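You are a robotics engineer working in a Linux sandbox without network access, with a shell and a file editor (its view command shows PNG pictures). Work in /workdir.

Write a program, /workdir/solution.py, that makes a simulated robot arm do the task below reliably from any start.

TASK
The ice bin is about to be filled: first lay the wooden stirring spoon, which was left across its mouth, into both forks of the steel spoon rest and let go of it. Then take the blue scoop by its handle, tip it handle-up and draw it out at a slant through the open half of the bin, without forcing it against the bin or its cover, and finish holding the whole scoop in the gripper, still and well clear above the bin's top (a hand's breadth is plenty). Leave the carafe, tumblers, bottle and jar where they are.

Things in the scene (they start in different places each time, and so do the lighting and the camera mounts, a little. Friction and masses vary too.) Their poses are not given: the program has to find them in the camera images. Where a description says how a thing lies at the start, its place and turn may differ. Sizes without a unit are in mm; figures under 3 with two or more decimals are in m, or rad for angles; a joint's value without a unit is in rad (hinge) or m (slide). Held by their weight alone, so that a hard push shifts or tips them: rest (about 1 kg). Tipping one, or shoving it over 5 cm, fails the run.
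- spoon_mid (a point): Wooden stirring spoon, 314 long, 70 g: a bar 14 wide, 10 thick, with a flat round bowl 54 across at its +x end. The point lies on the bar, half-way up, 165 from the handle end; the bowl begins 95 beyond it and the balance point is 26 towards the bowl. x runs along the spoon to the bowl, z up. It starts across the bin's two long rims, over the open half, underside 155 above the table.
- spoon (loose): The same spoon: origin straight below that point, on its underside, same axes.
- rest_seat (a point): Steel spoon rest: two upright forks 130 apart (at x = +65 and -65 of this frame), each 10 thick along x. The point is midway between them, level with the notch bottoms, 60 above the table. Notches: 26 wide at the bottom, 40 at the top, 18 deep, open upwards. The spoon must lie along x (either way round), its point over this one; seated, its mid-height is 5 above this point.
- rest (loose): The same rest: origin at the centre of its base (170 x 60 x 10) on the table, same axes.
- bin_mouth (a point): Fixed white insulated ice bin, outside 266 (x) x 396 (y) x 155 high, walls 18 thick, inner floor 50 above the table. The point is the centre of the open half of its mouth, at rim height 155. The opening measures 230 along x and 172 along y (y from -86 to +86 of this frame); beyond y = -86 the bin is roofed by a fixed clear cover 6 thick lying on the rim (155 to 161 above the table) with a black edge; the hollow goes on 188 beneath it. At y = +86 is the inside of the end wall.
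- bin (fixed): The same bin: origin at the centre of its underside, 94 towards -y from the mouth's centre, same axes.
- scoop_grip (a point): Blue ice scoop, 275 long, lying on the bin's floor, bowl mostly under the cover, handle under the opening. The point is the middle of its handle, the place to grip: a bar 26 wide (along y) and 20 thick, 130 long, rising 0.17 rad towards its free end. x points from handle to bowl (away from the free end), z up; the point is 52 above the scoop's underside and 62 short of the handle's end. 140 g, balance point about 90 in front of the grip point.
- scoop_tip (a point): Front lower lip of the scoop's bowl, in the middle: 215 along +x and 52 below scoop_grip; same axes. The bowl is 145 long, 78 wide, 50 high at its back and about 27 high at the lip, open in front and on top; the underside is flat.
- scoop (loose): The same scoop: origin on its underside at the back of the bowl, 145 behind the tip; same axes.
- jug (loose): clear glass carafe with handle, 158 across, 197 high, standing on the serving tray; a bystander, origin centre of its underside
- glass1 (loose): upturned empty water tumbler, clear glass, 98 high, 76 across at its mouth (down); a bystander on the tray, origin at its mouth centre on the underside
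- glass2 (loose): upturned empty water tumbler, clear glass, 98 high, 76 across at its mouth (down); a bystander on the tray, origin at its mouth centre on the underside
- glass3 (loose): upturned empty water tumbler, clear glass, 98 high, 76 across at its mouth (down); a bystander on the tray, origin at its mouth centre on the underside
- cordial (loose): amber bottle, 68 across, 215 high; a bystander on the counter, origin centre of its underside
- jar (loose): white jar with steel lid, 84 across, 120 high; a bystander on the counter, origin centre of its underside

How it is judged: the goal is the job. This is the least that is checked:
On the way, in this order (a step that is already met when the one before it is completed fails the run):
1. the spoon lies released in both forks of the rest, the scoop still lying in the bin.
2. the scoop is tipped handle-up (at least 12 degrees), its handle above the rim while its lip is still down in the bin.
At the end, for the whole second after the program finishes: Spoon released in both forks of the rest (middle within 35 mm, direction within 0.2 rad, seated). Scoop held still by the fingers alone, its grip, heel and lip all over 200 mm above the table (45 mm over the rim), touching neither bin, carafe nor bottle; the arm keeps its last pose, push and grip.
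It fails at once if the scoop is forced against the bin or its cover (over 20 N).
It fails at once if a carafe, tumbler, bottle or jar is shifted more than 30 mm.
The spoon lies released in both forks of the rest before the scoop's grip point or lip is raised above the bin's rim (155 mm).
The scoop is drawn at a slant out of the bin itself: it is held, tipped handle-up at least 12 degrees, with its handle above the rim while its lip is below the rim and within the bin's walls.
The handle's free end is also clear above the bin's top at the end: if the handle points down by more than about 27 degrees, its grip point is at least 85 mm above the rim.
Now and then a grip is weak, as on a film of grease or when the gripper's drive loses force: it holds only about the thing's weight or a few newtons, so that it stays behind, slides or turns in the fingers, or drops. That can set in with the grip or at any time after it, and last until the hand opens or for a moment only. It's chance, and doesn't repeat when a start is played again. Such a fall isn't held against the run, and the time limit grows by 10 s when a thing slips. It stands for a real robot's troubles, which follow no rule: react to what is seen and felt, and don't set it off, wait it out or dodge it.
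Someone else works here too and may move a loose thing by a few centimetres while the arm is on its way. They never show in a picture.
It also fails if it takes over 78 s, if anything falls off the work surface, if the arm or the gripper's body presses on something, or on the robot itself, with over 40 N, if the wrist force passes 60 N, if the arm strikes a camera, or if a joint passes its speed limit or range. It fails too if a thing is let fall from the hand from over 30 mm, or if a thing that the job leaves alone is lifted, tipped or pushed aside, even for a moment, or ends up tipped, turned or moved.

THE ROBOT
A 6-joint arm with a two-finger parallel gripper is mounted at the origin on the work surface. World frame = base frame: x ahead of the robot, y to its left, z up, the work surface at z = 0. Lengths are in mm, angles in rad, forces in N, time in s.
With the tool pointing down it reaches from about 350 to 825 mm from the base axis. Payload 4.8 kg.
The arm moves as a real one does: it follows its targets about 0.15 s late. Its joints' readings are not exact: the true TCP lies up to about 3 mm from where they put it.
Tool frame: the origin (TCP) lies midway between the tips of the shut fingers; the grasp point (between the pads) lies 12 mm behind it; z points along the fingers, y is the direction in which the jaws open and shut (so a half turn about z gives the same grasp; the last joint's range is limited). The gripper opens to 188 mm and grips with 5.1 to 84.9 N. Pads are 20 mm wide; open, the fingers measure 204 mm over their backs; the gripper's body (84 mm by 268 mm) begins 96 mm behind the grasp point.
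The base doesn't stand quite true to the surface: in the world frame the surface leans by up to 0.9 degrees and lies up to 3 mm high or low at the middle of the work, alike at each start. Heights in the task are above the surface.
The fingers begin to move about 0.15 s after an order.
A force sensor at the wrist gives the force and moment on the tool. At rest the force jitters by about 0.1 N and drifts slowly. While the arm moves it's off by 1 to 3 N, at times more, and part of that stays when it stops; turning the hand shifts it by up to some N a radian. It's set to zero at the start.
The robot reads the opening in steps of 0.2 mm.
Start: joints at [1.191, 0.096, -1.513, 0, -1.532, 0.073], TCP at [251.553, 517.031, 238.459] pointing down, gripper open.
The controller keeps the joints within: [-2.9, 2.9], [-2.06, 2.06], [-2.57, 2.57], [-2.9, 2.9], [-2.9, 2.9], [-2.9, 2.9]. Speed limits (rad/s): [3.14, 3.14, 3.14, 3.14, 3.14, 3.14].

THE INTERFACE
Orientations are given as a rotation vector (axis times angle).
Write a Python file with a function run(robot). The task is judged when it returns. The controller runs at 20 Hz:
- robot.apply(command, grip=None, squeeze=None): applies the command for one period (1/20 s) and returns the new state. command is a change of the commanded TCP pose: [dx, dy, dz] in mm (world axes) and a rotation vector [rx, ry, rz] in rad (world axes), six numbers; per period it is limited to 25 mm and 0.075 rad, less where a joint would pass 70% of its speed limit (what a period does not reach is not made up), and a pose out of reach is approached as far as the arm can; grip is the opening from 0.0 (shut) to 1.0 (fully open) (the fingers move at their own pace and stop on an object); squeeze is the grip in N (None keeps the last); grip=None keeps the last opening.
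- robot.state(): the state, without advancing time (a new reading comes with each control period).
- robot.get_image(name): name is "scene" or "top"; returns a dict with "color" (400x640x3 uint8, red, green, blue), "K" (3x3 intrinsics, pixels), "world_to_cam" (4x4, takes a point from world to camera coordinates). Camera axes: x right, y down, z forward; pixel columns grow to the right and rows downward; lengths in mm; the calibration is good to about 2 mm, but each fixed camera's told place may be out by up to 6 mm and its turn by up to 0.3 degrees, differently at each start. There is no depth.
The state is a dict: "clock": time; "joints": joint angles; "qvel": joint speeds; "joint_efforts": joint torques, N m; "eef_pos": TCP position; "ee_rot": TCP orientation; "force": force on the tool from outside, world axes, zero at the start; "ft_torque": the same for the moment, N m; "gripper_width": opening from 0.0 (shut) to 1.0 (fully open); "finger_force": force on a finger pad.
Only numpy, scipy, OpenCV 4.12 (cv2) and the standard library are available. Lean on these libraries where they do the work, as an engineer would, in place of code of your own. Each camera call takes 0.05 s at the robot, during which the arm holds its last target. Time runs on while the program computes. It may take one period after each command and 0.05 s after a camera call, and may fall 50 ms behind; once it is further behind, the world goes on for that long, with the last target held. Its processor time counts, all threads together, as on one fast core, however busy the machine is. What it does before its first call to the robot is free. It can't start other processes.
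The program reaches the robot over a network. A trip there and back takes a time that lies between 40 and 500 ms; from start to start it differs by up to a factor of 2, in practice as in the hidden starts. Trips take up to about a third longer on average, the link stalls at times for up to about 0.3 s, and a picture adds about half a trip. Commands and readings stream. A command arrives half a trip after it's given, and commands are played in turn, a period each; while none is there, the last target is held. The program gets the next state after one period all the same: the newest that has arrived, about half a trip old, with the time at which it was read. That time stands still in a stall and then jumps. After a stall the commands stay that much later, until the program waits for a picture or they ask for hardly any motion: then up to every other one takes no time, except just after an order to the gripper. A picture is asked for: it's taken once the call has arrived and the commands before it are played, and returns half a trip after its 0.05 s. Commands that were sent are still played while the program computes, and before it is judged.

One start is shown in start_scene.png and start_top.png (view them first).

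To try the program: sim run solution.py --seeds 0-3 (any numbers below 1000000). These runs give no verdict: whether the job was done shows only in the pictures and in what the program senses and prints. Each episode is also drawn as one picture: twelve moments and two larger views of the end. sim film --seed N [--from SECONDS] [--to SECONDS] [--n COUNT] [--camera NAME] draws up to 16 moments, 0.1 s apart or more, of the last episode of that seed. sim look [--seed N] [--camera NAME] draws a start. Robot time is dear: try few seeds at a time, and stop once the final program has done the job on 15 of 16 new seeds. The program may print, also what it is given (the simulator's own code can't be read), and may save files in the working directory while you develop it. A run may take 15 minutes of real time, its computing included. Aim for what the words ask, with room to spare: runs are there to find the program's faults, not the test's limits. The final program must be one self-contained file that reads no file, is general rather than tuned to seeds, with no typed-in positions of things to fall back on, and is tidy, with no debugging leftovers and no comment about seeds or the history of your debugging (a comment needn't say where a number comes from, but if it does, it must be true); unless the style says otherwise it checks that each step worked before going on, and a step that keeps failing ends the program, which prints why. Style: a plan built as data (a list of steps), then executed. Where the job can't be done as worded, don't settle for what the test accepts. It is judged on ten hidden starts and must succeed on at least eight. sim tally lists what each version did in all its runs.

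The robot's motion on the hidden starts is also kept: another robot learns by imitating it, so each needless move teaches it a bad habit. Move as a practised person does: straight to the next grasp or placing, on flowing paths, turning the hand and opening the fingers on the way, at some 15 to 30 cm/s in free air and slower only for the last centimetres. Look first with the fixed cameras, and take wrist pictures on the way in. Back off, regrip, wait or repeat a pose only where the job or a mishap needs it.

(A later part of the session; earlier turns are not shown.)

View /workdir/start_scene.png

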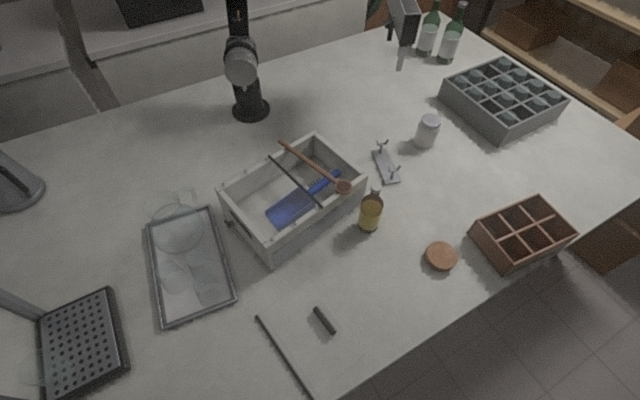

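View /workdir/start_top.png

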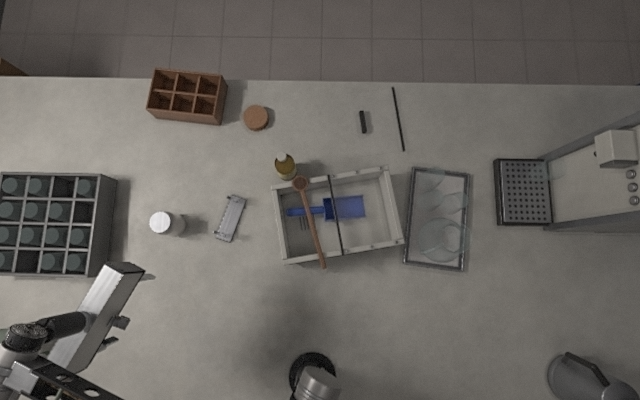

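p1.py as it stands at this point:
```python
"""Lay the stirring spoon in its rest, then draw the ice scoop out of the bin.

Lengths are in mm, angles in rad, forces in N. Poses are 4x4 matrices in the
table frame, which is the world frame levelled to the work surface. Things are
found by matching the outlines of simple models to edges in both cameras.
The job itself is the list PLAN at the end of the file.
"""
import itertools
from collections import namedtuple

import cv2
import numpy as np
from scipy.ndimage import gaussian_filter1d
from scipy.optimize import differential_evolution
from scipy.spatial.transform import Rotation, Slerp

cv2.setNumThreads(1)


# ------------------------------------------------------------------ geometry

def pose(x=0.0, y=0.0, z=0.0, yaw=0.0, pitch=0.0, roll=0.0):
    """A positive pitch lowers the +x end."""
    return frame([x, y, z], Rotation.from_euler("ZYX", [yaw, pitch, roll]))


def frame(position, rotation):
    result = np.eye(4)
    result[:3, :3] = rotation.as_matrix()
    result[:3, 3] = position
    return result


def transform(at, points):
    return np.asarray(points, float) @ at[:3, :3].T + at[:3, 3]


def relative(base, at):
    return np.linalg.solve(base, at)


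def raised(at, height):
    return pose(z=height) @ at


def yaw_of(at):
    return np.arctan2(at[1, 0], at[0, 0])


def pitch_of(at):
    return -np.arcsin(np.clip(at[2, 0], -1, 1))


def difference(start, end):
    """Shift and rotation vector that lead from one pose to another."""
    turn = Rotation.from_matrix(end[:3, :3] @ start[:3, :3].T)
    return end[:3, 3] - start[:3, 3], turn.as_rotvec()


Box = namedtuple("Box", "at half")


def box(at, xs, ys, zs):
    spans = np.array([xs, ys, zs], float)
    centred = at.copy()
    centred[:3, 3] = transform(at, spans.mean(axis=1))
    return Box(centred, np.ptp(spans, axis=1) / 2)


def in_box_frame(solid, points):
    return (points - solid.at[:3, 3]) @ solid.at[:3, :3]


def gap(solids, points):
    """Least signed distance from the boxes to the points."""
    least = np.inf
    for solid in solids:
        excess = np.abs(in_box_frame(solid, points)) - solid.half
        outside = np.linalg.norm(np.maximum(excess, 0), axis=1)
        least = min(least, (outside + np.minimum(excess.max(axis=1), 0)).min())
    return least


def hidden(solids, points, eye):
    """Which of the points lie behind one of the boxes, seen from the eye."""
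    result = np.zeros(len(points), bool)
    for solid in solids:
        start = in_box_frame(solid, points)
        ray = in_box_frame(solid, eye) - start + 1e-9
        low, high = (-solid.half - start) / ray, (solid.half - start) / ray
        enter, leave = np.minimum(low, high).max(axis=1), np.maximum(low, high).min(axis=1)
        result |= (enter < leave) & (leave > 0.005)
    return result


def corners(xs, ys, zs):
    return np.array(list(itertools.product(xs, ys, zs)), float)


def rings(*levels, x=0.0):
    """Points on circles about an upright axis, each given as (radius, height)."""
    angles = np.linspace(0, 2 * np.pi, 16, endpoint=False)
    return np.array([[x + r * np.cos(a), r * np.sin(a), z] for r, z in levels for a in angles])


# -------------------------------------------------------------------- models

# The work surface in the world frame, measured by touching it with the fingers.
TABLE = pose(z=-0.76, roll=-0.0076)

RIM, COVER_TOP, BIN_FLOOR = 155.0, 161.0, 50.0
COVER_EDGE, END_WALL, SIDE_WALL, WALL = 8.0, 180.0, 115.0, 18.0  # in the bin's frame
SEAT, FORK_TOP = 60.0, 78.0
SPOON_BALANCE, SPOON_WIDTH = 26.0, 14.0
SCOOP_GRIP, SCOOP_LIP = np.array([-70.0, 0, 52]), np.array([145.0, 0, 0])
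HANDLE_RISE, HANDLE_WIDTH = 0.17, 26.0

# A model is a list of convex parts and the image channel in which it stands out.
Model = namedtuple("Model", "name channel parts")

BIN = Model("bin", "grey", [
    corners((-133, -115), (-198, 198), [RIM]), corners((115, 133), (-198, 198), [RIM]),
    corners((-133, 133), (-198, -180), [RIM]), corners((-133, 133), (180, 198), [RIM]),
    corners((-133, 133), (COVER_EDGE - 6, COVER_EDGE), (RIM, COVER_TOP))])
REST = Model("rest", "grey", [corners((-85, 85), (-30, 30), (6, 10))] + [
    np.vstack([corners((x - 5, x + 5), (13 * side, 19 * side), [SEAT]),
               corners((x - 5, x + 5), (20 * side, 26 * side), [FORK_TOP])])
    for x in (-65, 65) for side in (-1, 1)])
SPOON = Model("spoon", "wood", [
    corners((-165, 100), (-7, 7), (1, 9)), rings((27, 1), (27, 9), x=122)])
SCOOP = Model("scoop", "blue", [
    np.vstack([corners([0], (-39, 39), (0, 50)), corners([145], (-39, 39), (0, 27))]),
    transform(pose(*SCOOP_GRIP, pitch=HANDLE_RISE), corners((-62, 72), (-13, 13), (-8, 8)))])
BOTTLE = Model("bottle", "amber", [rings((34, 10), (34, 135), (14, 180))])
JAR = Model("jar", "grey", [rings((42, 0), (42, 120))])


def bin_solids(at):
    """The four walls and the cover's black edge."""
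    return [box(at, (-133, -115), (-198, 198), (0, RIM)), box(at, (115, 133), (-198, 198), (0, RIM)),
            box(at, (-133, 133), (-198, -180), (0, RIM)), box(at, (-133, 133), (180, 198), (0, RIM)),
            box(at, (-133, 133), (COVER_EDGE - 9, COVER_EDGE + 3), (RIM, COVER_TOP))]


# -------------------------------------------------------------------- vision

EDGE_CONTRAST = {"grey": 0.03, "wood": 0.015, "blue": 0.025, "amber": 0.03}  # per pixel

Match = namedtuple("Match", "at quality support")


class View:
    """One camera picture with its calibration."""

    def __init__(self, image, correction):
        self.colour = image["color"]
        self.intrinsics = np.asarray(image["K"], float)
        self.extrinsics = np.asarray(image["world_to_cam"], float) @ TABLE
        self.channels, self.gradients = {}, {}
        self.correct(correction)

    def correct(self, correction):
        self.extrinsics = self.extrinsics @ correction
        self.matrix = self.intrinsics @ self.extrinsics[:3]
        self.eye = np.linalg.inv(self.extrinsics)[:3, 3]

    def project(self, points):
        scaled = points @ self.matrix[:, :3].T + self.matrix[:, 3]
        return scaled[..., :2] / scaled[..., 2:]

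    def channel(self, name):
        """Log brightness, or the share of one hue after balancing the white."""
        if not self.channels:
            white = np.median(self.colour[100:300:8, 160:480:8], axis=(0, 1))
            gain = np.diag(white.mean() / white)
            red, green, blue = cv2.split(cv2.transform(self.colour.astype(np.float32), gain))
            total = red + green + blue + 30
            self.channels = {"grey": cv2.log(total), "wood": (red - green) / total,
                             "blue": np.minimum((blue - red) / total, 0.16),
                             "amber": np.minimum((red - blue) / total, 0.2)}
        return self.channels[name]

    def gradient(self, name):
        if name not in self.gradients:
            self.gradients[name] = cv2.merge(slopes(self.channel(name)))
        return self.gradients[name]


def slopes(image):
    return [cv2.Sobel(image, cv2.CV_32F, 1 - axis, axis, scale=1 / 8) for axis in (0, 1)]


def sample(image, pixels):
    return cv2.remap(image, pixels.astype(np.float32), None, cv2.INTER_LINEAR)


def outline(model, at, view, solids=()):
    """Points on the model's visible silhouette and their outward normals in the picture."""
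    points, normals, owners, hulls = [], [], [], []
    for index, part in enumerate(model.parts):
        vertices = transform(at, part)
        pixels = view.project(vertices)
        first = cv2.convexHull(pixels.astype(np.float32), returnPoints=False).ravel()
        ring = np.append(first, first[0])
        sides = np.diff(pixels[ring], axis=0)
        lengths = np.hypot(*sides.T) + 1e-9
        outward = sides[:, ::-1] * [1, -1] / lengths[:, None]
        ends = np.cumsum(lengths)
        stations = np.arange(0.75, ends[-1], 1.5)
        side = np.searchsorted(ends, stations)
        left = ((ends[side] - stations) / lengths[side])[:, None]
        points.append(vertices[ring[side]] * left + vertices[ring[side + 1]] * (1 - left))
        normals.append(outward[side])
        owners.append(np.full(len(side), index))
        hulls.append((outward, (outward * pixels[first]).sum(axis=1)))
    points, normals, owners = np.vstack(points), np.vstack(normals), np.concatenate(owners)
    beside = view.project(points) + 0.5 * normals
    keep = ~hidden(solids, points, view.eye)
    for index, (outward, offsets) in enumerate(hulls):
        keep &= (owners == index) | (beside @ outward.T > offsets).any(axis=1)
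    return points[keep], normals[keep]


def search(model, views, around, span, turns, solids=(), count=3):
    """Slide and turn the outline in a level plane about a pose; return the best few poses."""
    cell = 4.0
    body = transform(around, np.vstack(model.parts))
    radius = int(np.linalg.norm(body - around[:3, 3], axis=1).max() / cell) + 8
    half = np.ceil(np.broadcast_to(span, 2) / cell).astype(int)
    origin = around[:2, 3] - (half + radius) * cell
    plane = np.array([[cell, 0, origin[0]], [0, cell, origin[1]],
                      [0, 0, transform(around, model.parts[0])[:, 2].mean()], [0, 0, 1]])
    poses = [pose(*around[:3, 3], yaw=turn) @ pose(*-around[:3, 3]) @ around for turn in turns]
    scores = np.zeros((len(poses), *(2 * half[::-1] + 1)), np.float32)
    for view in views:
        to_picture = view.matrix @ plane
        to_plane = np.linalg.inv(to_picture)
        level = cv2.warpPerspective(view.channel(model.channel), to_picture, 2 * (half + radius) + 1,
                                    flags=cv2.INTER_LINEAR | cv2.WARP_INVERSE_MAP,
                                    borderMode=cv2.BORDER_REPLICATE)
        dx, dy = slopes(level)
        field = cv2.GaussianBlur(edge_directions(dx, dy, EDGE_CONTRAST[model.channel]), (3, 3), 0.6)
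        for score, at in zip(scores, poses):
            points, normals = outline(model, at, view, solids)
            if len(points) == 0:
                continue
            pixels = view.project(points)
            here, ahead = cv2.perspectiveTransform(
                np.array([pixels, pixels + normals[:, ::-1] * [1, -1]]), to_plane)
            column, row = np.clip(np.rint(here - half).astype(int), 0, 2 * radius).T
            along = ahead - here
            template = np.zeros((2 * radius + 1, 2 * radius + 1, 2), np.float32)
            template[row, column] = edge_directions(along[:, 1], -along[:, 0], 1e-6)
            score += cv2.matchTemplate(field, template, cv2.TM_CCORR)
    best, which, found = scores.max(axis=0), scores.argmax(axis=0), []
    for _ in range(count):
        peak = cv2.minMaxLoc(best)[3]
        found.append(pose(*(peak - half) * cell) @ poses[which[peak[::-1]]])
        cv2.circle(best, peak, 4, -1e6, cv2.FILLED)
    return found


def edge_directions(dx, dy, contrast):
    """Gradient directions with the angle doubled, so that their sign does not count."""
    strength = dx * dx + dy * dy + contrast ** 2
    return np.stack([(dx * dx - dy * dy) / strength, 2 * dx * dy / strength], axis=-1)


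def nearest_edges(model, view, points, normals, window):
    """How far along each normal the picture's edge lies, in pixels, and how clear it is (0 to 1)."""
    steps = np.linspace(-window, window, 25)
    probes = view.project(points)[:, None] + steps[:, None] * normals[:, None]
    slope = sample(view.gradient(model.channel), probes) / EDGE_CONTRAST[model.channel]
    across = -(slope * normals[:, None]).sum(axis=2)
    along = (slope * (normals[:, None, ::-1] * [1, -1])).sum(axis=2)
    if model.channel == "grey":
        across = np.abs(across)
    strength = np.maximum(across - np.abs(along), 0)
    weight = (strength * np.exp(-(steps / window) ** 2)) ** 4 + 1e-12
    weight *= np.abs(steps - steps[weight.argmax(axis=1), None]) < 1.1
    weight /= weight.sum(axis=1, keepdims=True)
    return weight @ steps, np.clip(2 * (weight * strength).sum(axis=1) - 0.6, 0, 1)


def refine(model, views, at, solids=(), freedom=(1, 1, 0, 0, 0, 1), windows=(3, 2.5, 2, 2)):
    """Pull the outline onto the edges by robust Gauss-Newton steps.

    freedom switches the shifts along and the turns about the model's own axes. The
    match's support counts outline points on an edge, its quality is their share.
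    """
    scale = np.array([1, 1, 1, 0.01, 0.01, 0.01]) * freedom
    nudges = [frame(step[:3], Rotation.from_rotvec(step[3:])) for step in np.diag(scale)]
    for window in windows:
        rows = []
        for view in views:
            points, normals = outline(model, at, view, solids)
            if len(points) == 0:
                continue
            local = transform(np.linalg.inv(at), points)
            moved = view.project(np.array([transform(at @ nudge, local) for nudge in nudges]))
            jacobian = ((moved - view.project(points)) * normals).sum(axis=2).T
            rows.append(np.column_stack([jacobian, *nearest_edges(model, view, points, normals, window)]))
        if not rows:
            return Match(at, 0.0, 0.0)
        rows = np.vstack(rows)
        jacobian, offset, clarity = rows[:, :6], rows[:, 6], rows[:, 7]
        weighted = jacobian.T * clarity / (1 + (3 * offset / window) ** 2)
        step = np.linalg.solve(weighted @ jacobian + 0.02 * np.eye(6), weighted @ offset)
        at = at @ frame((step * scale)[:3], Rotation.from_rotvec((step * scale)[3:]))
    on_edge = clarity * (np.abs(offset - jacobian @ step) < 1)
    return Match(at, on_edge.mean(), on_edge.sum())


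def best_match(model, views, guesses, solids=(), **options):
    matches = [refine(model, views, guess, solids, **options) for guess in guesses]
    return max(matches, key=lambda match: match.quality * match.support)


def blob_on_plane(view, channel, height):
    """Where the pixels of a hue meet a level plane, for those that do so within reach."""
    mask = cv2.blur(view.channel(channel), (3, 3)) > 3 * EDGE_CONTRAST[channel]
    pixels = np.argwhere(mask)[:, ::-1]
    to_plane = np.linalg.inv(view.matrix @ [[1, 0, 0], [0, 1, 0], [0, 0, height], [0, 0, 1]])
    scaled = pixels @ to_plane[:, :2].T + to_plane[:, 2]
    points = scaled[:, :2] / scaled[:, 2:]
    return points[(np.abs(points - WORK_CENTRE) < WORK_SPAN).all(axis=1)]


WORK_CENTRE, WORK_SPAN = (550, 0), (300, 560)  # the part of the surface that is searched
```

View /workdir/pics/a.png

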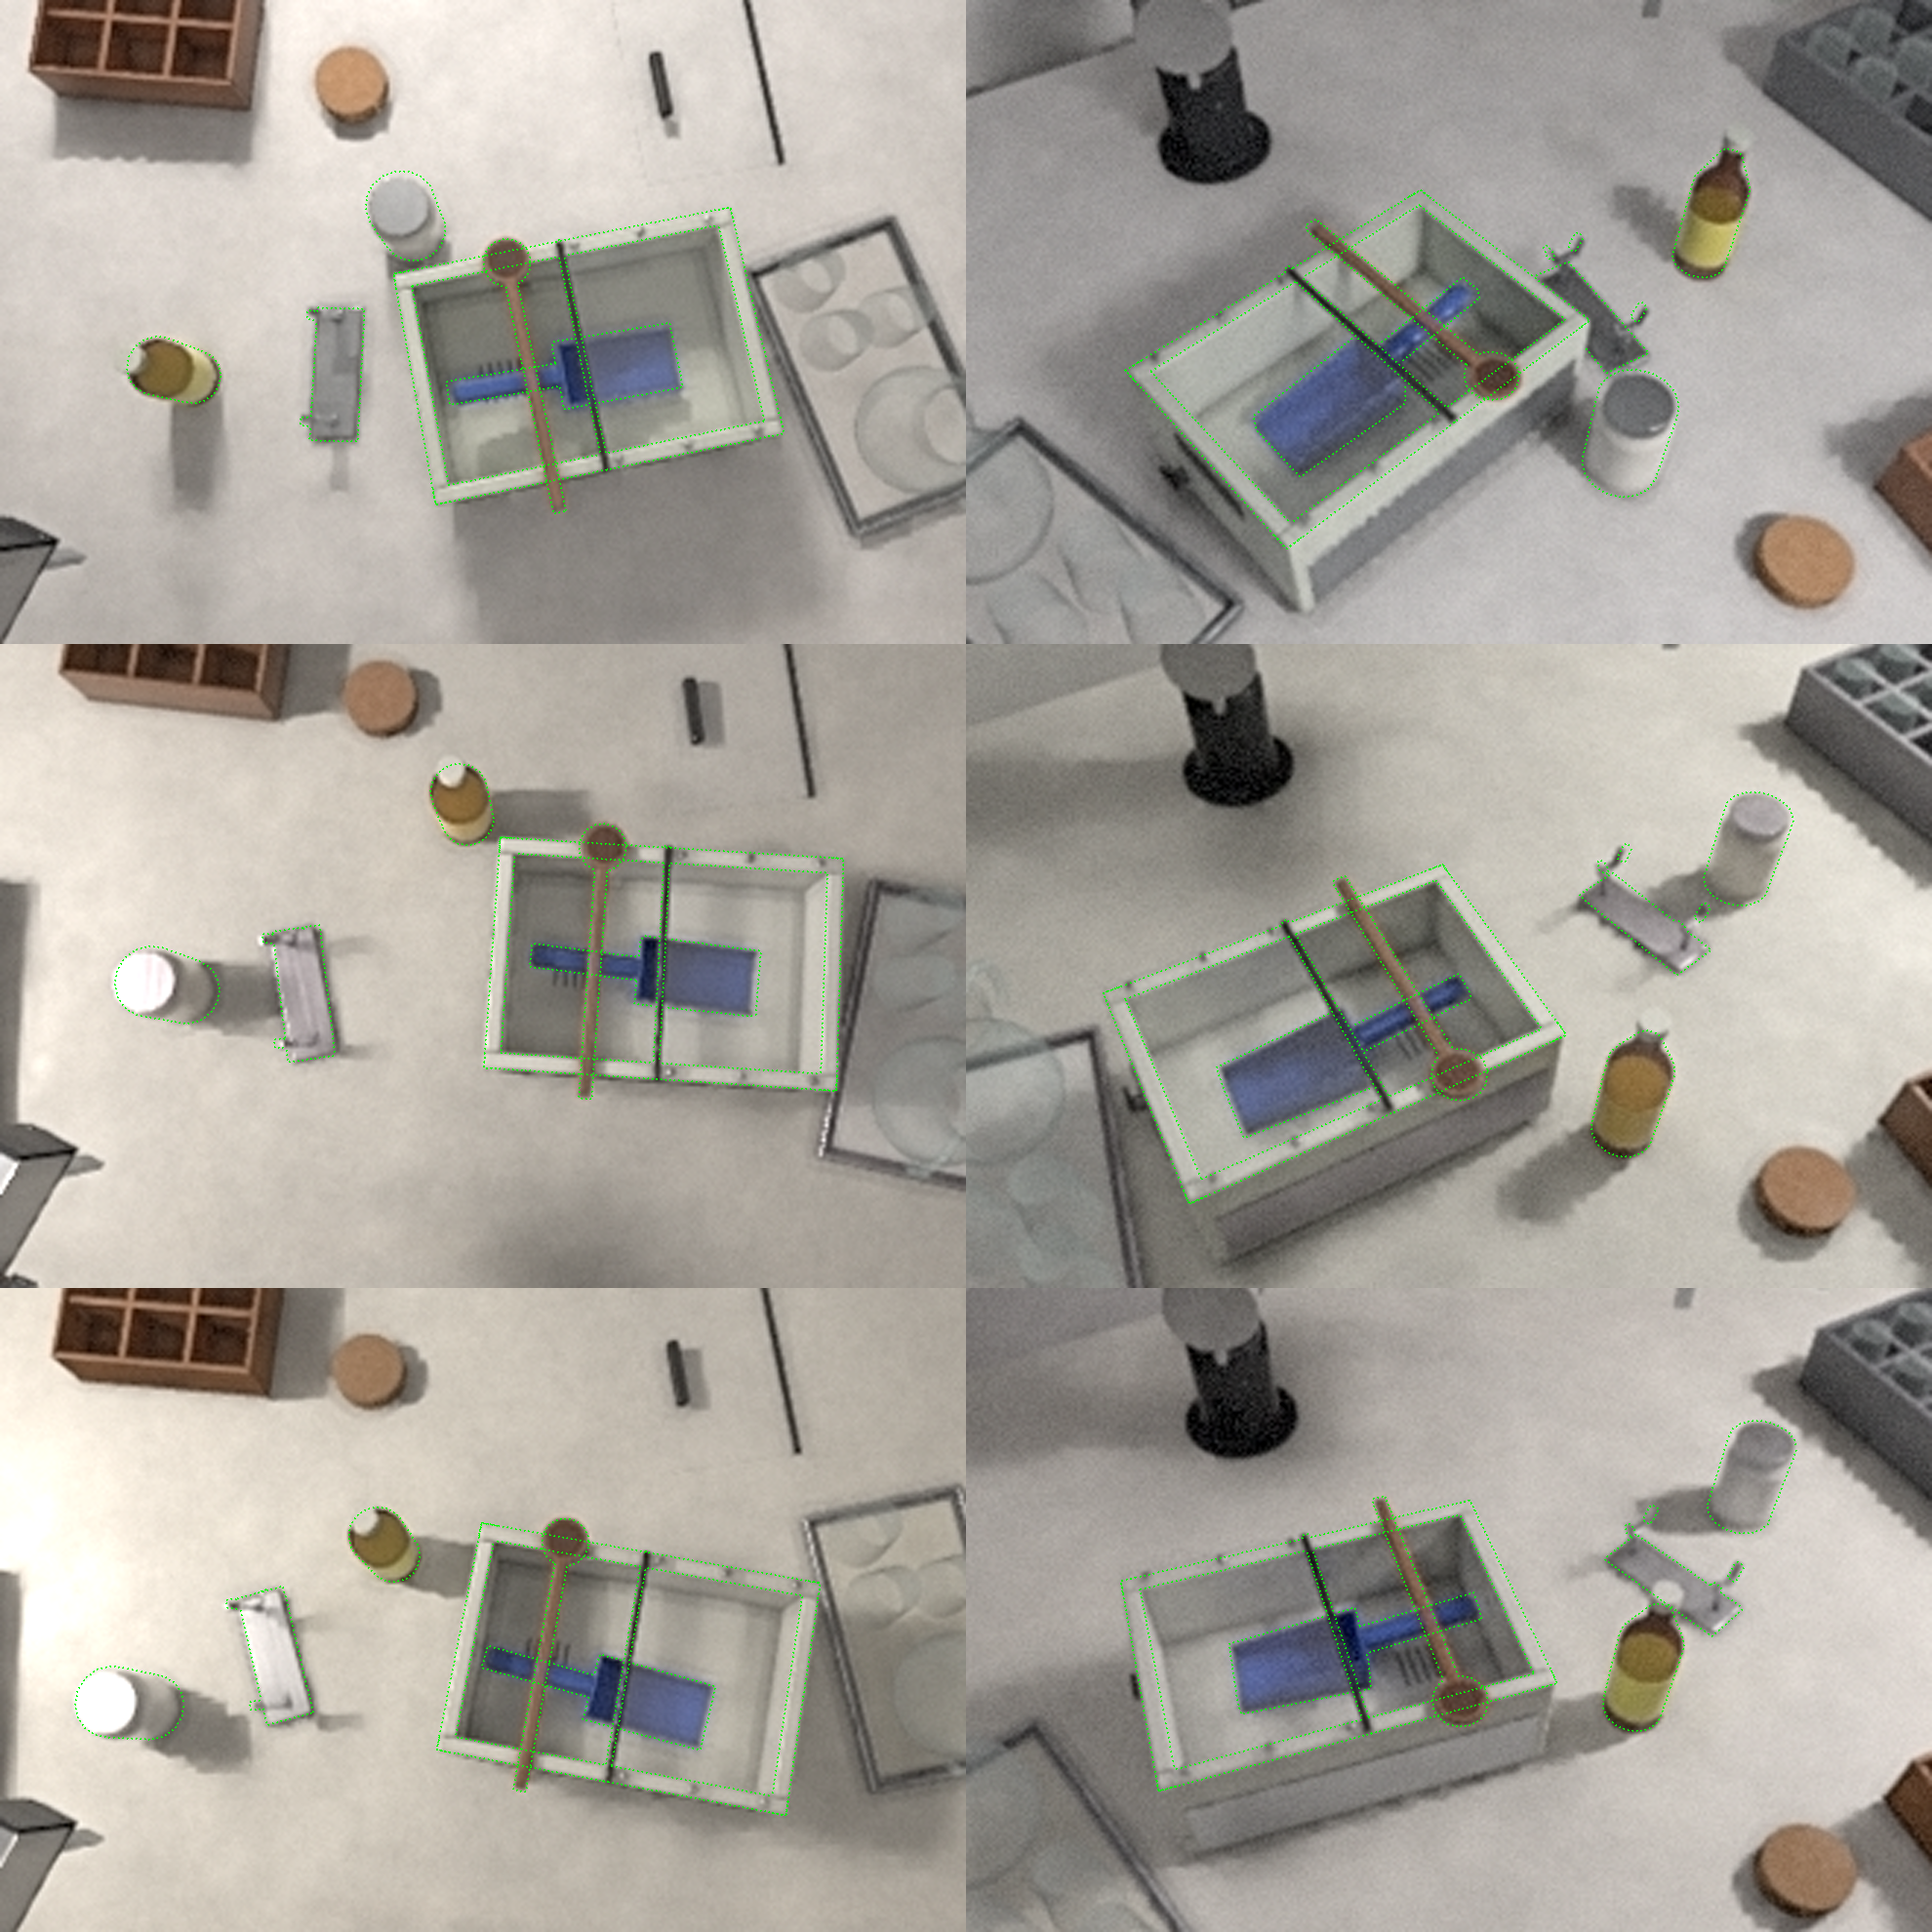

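```bash
cd /workdir; ls; python3 - <<'E'
s=open('p1.py').read()
s=s.replace("from scipy.optimize import differential_evolution\n","").replace("import Rotation, Slerp","import Rotation").replace("from scipy.ndimage import","from scipy.interpolate import BPoly, make_interp_spline\nfrom scipy.ndimage import")
s=s.replace("np.vstack([corners([0], (-39, 39), (0, 50)), corners([145], (-39, 39), (0, 27))]),",
"np.vstack([corners((0, 145), (-22, 22), [0]), corners([0], (-39, 39), (20, 50)),\n               corners([145], (-39, 39), (20, 27))]),")
s=s.replace("rings((42, 0), (42, 120))","rings((41, 2), (41, 95), (36, 120))").replace("rings((34, 10), (34, 135), (14, 180))","rings((34, 3), (34, 135), (14, 180))")
s=s[:s.index("def blob_on_plane")]
s+='''def silhouette(model, at, view, corner, shape):
    """The model drawn into a window of the picture."""
    canvas = np.zeros(shape, np.uint8)
    for part in model.parts:
        pixels = (view.project(transform(at, part)) - corner) * 8
        cv2.fillConvexPoly(canvas, cv2.convexHull(pixels.astype(np.int32)), 1, shift=3)
    return canvas


def best_covering(model, views, masks, guesses, count):
    """The few guesses whose silhouettes cover most of the masks and least else."""
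    scores = np.zeros(len(guesses))
    for view, mask in zip(views, masks):
        gain = cv2.copyMakeBorder(mask - np.float32(0.25), *[100] * 4, cv2.BORDER_CONSTANT)
        for index, at in enumerate(guesses):
            x, y = np.clip(view.project(at[:3, 3]).astype(int), 0, mask.shape[::-1])
            drawn = silhouette(model, at, view, (x - 100, y - 100), (200, 200))
            scores[index] += cv2.mean(gain[y:y + 200, x:x + 200], drawn)[0] * cv2.countNonZero(drawn)
    return [guesses[index] for index in np.argsort(-scores)[:count]]


def blob_ends(view, mask):
    """The thin and the thick end, in pixels, of the mask's largest blob within reach."""
    pixels = np.argwhere(mask)[:, ::-1]
    pixels = pixels[np.linalg.norm(view.on_plane(pixels, RIM / 2)[:, :2], axis=1) < REACH + 150]
    if len(pixels) < 40:
        return None
    labels = cv2.connectedComponents(cv2.dilate(mask, np.ones((13, 13))))[1][pixels[:, 1], pixels[:, 0]]
    pixels = pixels[labels == np.bincount(labels).argmax()].astype(float)
    (centre,), (axis, _) = cv2.PCACompute(pixels, None)
    along = (pixels - centre) @ axis
    return centre + np.outer(sorted([along.min(), along.max()], key=abs, reverse=True), axis)


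def poses_between(model, view, ends, rolls):
    """Poses at any height and slope in which the model's two ends are seen at these pixels."""
    body = np.vstack(model.parts)
    tail = body[body[:, 0] < body[:, 0].min() + 4].mean(axis=0)
    head = body[body[:, 0] > body[:, 0].max() - 1].mean(axis=0)
    chord = head - tail
    centred = pose(pitch=np.arctan2(chord[2], chord[0])) @ pose(*-(tail + head) / 2)
    tails, heads = ([view.on_plane(end[None], z)[0] for z in range(5, 300, 15)] for end in ends)
    for start, end in itertools.product(tails, heads):
        x, y, z = end - start
        if abs(np.linalg.norm([x, y, z]) - np.linalg.norm(chord)) < 25:
            for roll in rolls:
                yield pose(*(start + end) / 2, np.arctan2(y, x), -np.arctan2(z, np.hypot(x, y)), roll) @ centred
'''
s=s.replace('''    def channel(self, name):''','''    def on_plane(self, pixels, height):
        """Where the rays through the pixels meet a level plane."""
        rays = np.column_stack([pixels, np.ones(len(pixels))]) @ np.linalg.inv(self.matrix[:, :3]).T
        return self.eye + rays * (height - self.eye[2]) / rays[:, 2:]

    def mask(self, name):
        return (cv2.GaussianBlur(self.channel(name), (3, 3), 0.6) > 3 * EDGE_CONTRAST[name]).astype(np.uint8)

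    def channel(self, name):''')
s=s.replace("RIM, COVER_TOP, BIN_FLOOR =","REACH, FULL_OPENING, PAD_DEPTH = 825.0, 188.0, 12.0\nRIM, COVER_TOP, BIN_FLOOR =")
s=s.replace('''

# -------------------------------------------------------------------- vision''','''

def bin_points(at):
    """Points over the bin's rim, cover and outer walls."""
    xs, ys = np.linspace(-133, 133, 20), np.linspace(-198, 198, 29)
    heights = np.linspace(35, RIM, 5)
    return transform(at, np.vstack([
        corners(xs, (-198, 198), heights), corners((-133, 133), ys, heights),
        corners(xs, [END_WALL], [RIM]), corners((-115, 115), ys[ys > COVER_EDGE], [RIM]),
        corners(xs, np.linspace(-198, COVER_EDGE, 5), [COVER_TOP])]))


# Surface points of the bystanders, a few mm outside them for safety.
BOTTLE_POINTS = rings(*[(38, z) for z in range(20, 141, 20)], (33, 160), (21, 180), (20, 200), (20, 219))
JAR_POINTS = rings(*[(46, z) for z in range(23, 124, 20)], (23, 123))


def hand_solids(at, opening):
    """Fingers, body and wrist. A hand pose has its origin at the TCP and z towards the wrist."""
    inner, outer = opening / 2, opening / 2 + 9
    return [box(at, (-11, 11), (inner, outer), (0, 108)), box(at, (-11, 11), (-outer, -inner), (0, 108)),
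            box(at, (-42, 42), (-134, 134), (108, 215)), box(at, (-50, 50), (-50, 50), (215, 450))]


def spoon_solids(at):
    return [box(at, (-165, 149), (-7, 7), (0, 10)), box(at, (98, 146), (-19, 19), (0, 10)),
            box(at, (108, 136), (-27, 27), (0, 10))]


# -------------------------------------------------------------------- vision''')
s=s.replace("COVER_EDGE, END_WALL, SIDE_WALL, WALL = 8.0, 180.0, 115.0, 18.0","COVER_EDGE, END_WALL = 8.0, 180.0").replace("# in the bin's frame","# along y of the bin's frame")
open('p1.py','w').write(s)
E
cat > path.py <<'E'
from p1 import *
from scipy.optimize import minimize
def poly(P,n=12): return np.vstack([np.linspace(a,b,n) for a,b in zip(P,np.roll(P,-1,0))])
H=transform(pose(*SCOOP_GRIP,pitch=.17),[[-62,0,-10],[72,0,-10],[72,0,10],[-62,0,10]])
pts=np.vstack([poly(np.array([[0,0,0],[145,0,0],[145,0,27],[0,0,50.]]),30),poly(H,30)])
I=np.eye(4); cov=[box(I,(-99,99),(-198,8),(155,161))]; wall=[box(I,(-99,99),(180,198),(0,155))]
def sp(y,z,p): return pose(0,y,z,-np.pi/2,p)@pose(*-SCOOP_LIP)
K=np.array([(-112,50,0),(-110,56,.17),(-80,60,.33),(-42,65,.52),(-2,78,.68),(26,108,.72),(48,150,.72),(55,200,.68),(55,270,.6)])
for a,b in zip(K,K[1:]):
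    for u in (0,.33,.66):
        k=a+(b-a)*u; T=sp(*k); q=transform(T,pts); print(k.round(2),round(gap(cov,q)),round(gap(wall,q)),transform(T,SCOOP_GRIP)[1:].round())
E
python3 path.py
```

```text
data
grab.py
p1.py
pics
probe.py
start_scene.png
start_top.png
t1.py
v.py
v2.py
[-112.   50.    0.] 58 14 [103. 102.]
[-1.1134e+02  5.1980e+01  6.0000e-02] 49 17 [100. 116.]
[-1.1068e+02  5.3960e+01  1.1000e-01] 39 21 [ 97. 130.]
[-110.     56.      0.17] 29 25 [ 93. 144.]
[-100.1    57.32    0.22] 24 26 [ 98. 156.]
[-90.2   58.64   0.28] 20 34 [103. 167.]
[-80.    60.     0.33] 16 46 [107. 179.]
[-67.46  61.65   0.39] 14 58 [111. 192.]
[-54.92  63.3    0.46] 12 68 [115. 205.]
[-42.    65.     0.52] 12 77 [119. 217.]
[-28.8   69.29   0.57] 13 83 [124. 230.]
[-15.6   73.58   0.63] 14 78 [128. 242.]
[-2.   78.    0.68] 17 71 [132. 254.]
[ 7.24 87.9   0.69] 17 66 [139. 265.]
[16.48 97.8   0.71] 17 65 [146. 277.]
[ 26.   108.     0.72] 17 66 [153. 289.]
[ 33.26 121.86   0.72] 14 72 [161. 303.]
[ 40.52 135.72   0.72] 15 78 [168. 317.]
[ 48.   150.     0.72] 24 83 [175. 331.]
[ 50.31 166.5    0.71] 36 93 [180. 346.]
[ 52.62 183.     0.69] 48 103 [185. 360.]
[ 55.   200.     0.68] 61 114 [189. 376.]
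[ 55.   223.1    0.65] 78 130 [194. 395.]
[ 55.   246.2    0.63] 97 147 [199. 414.]
```

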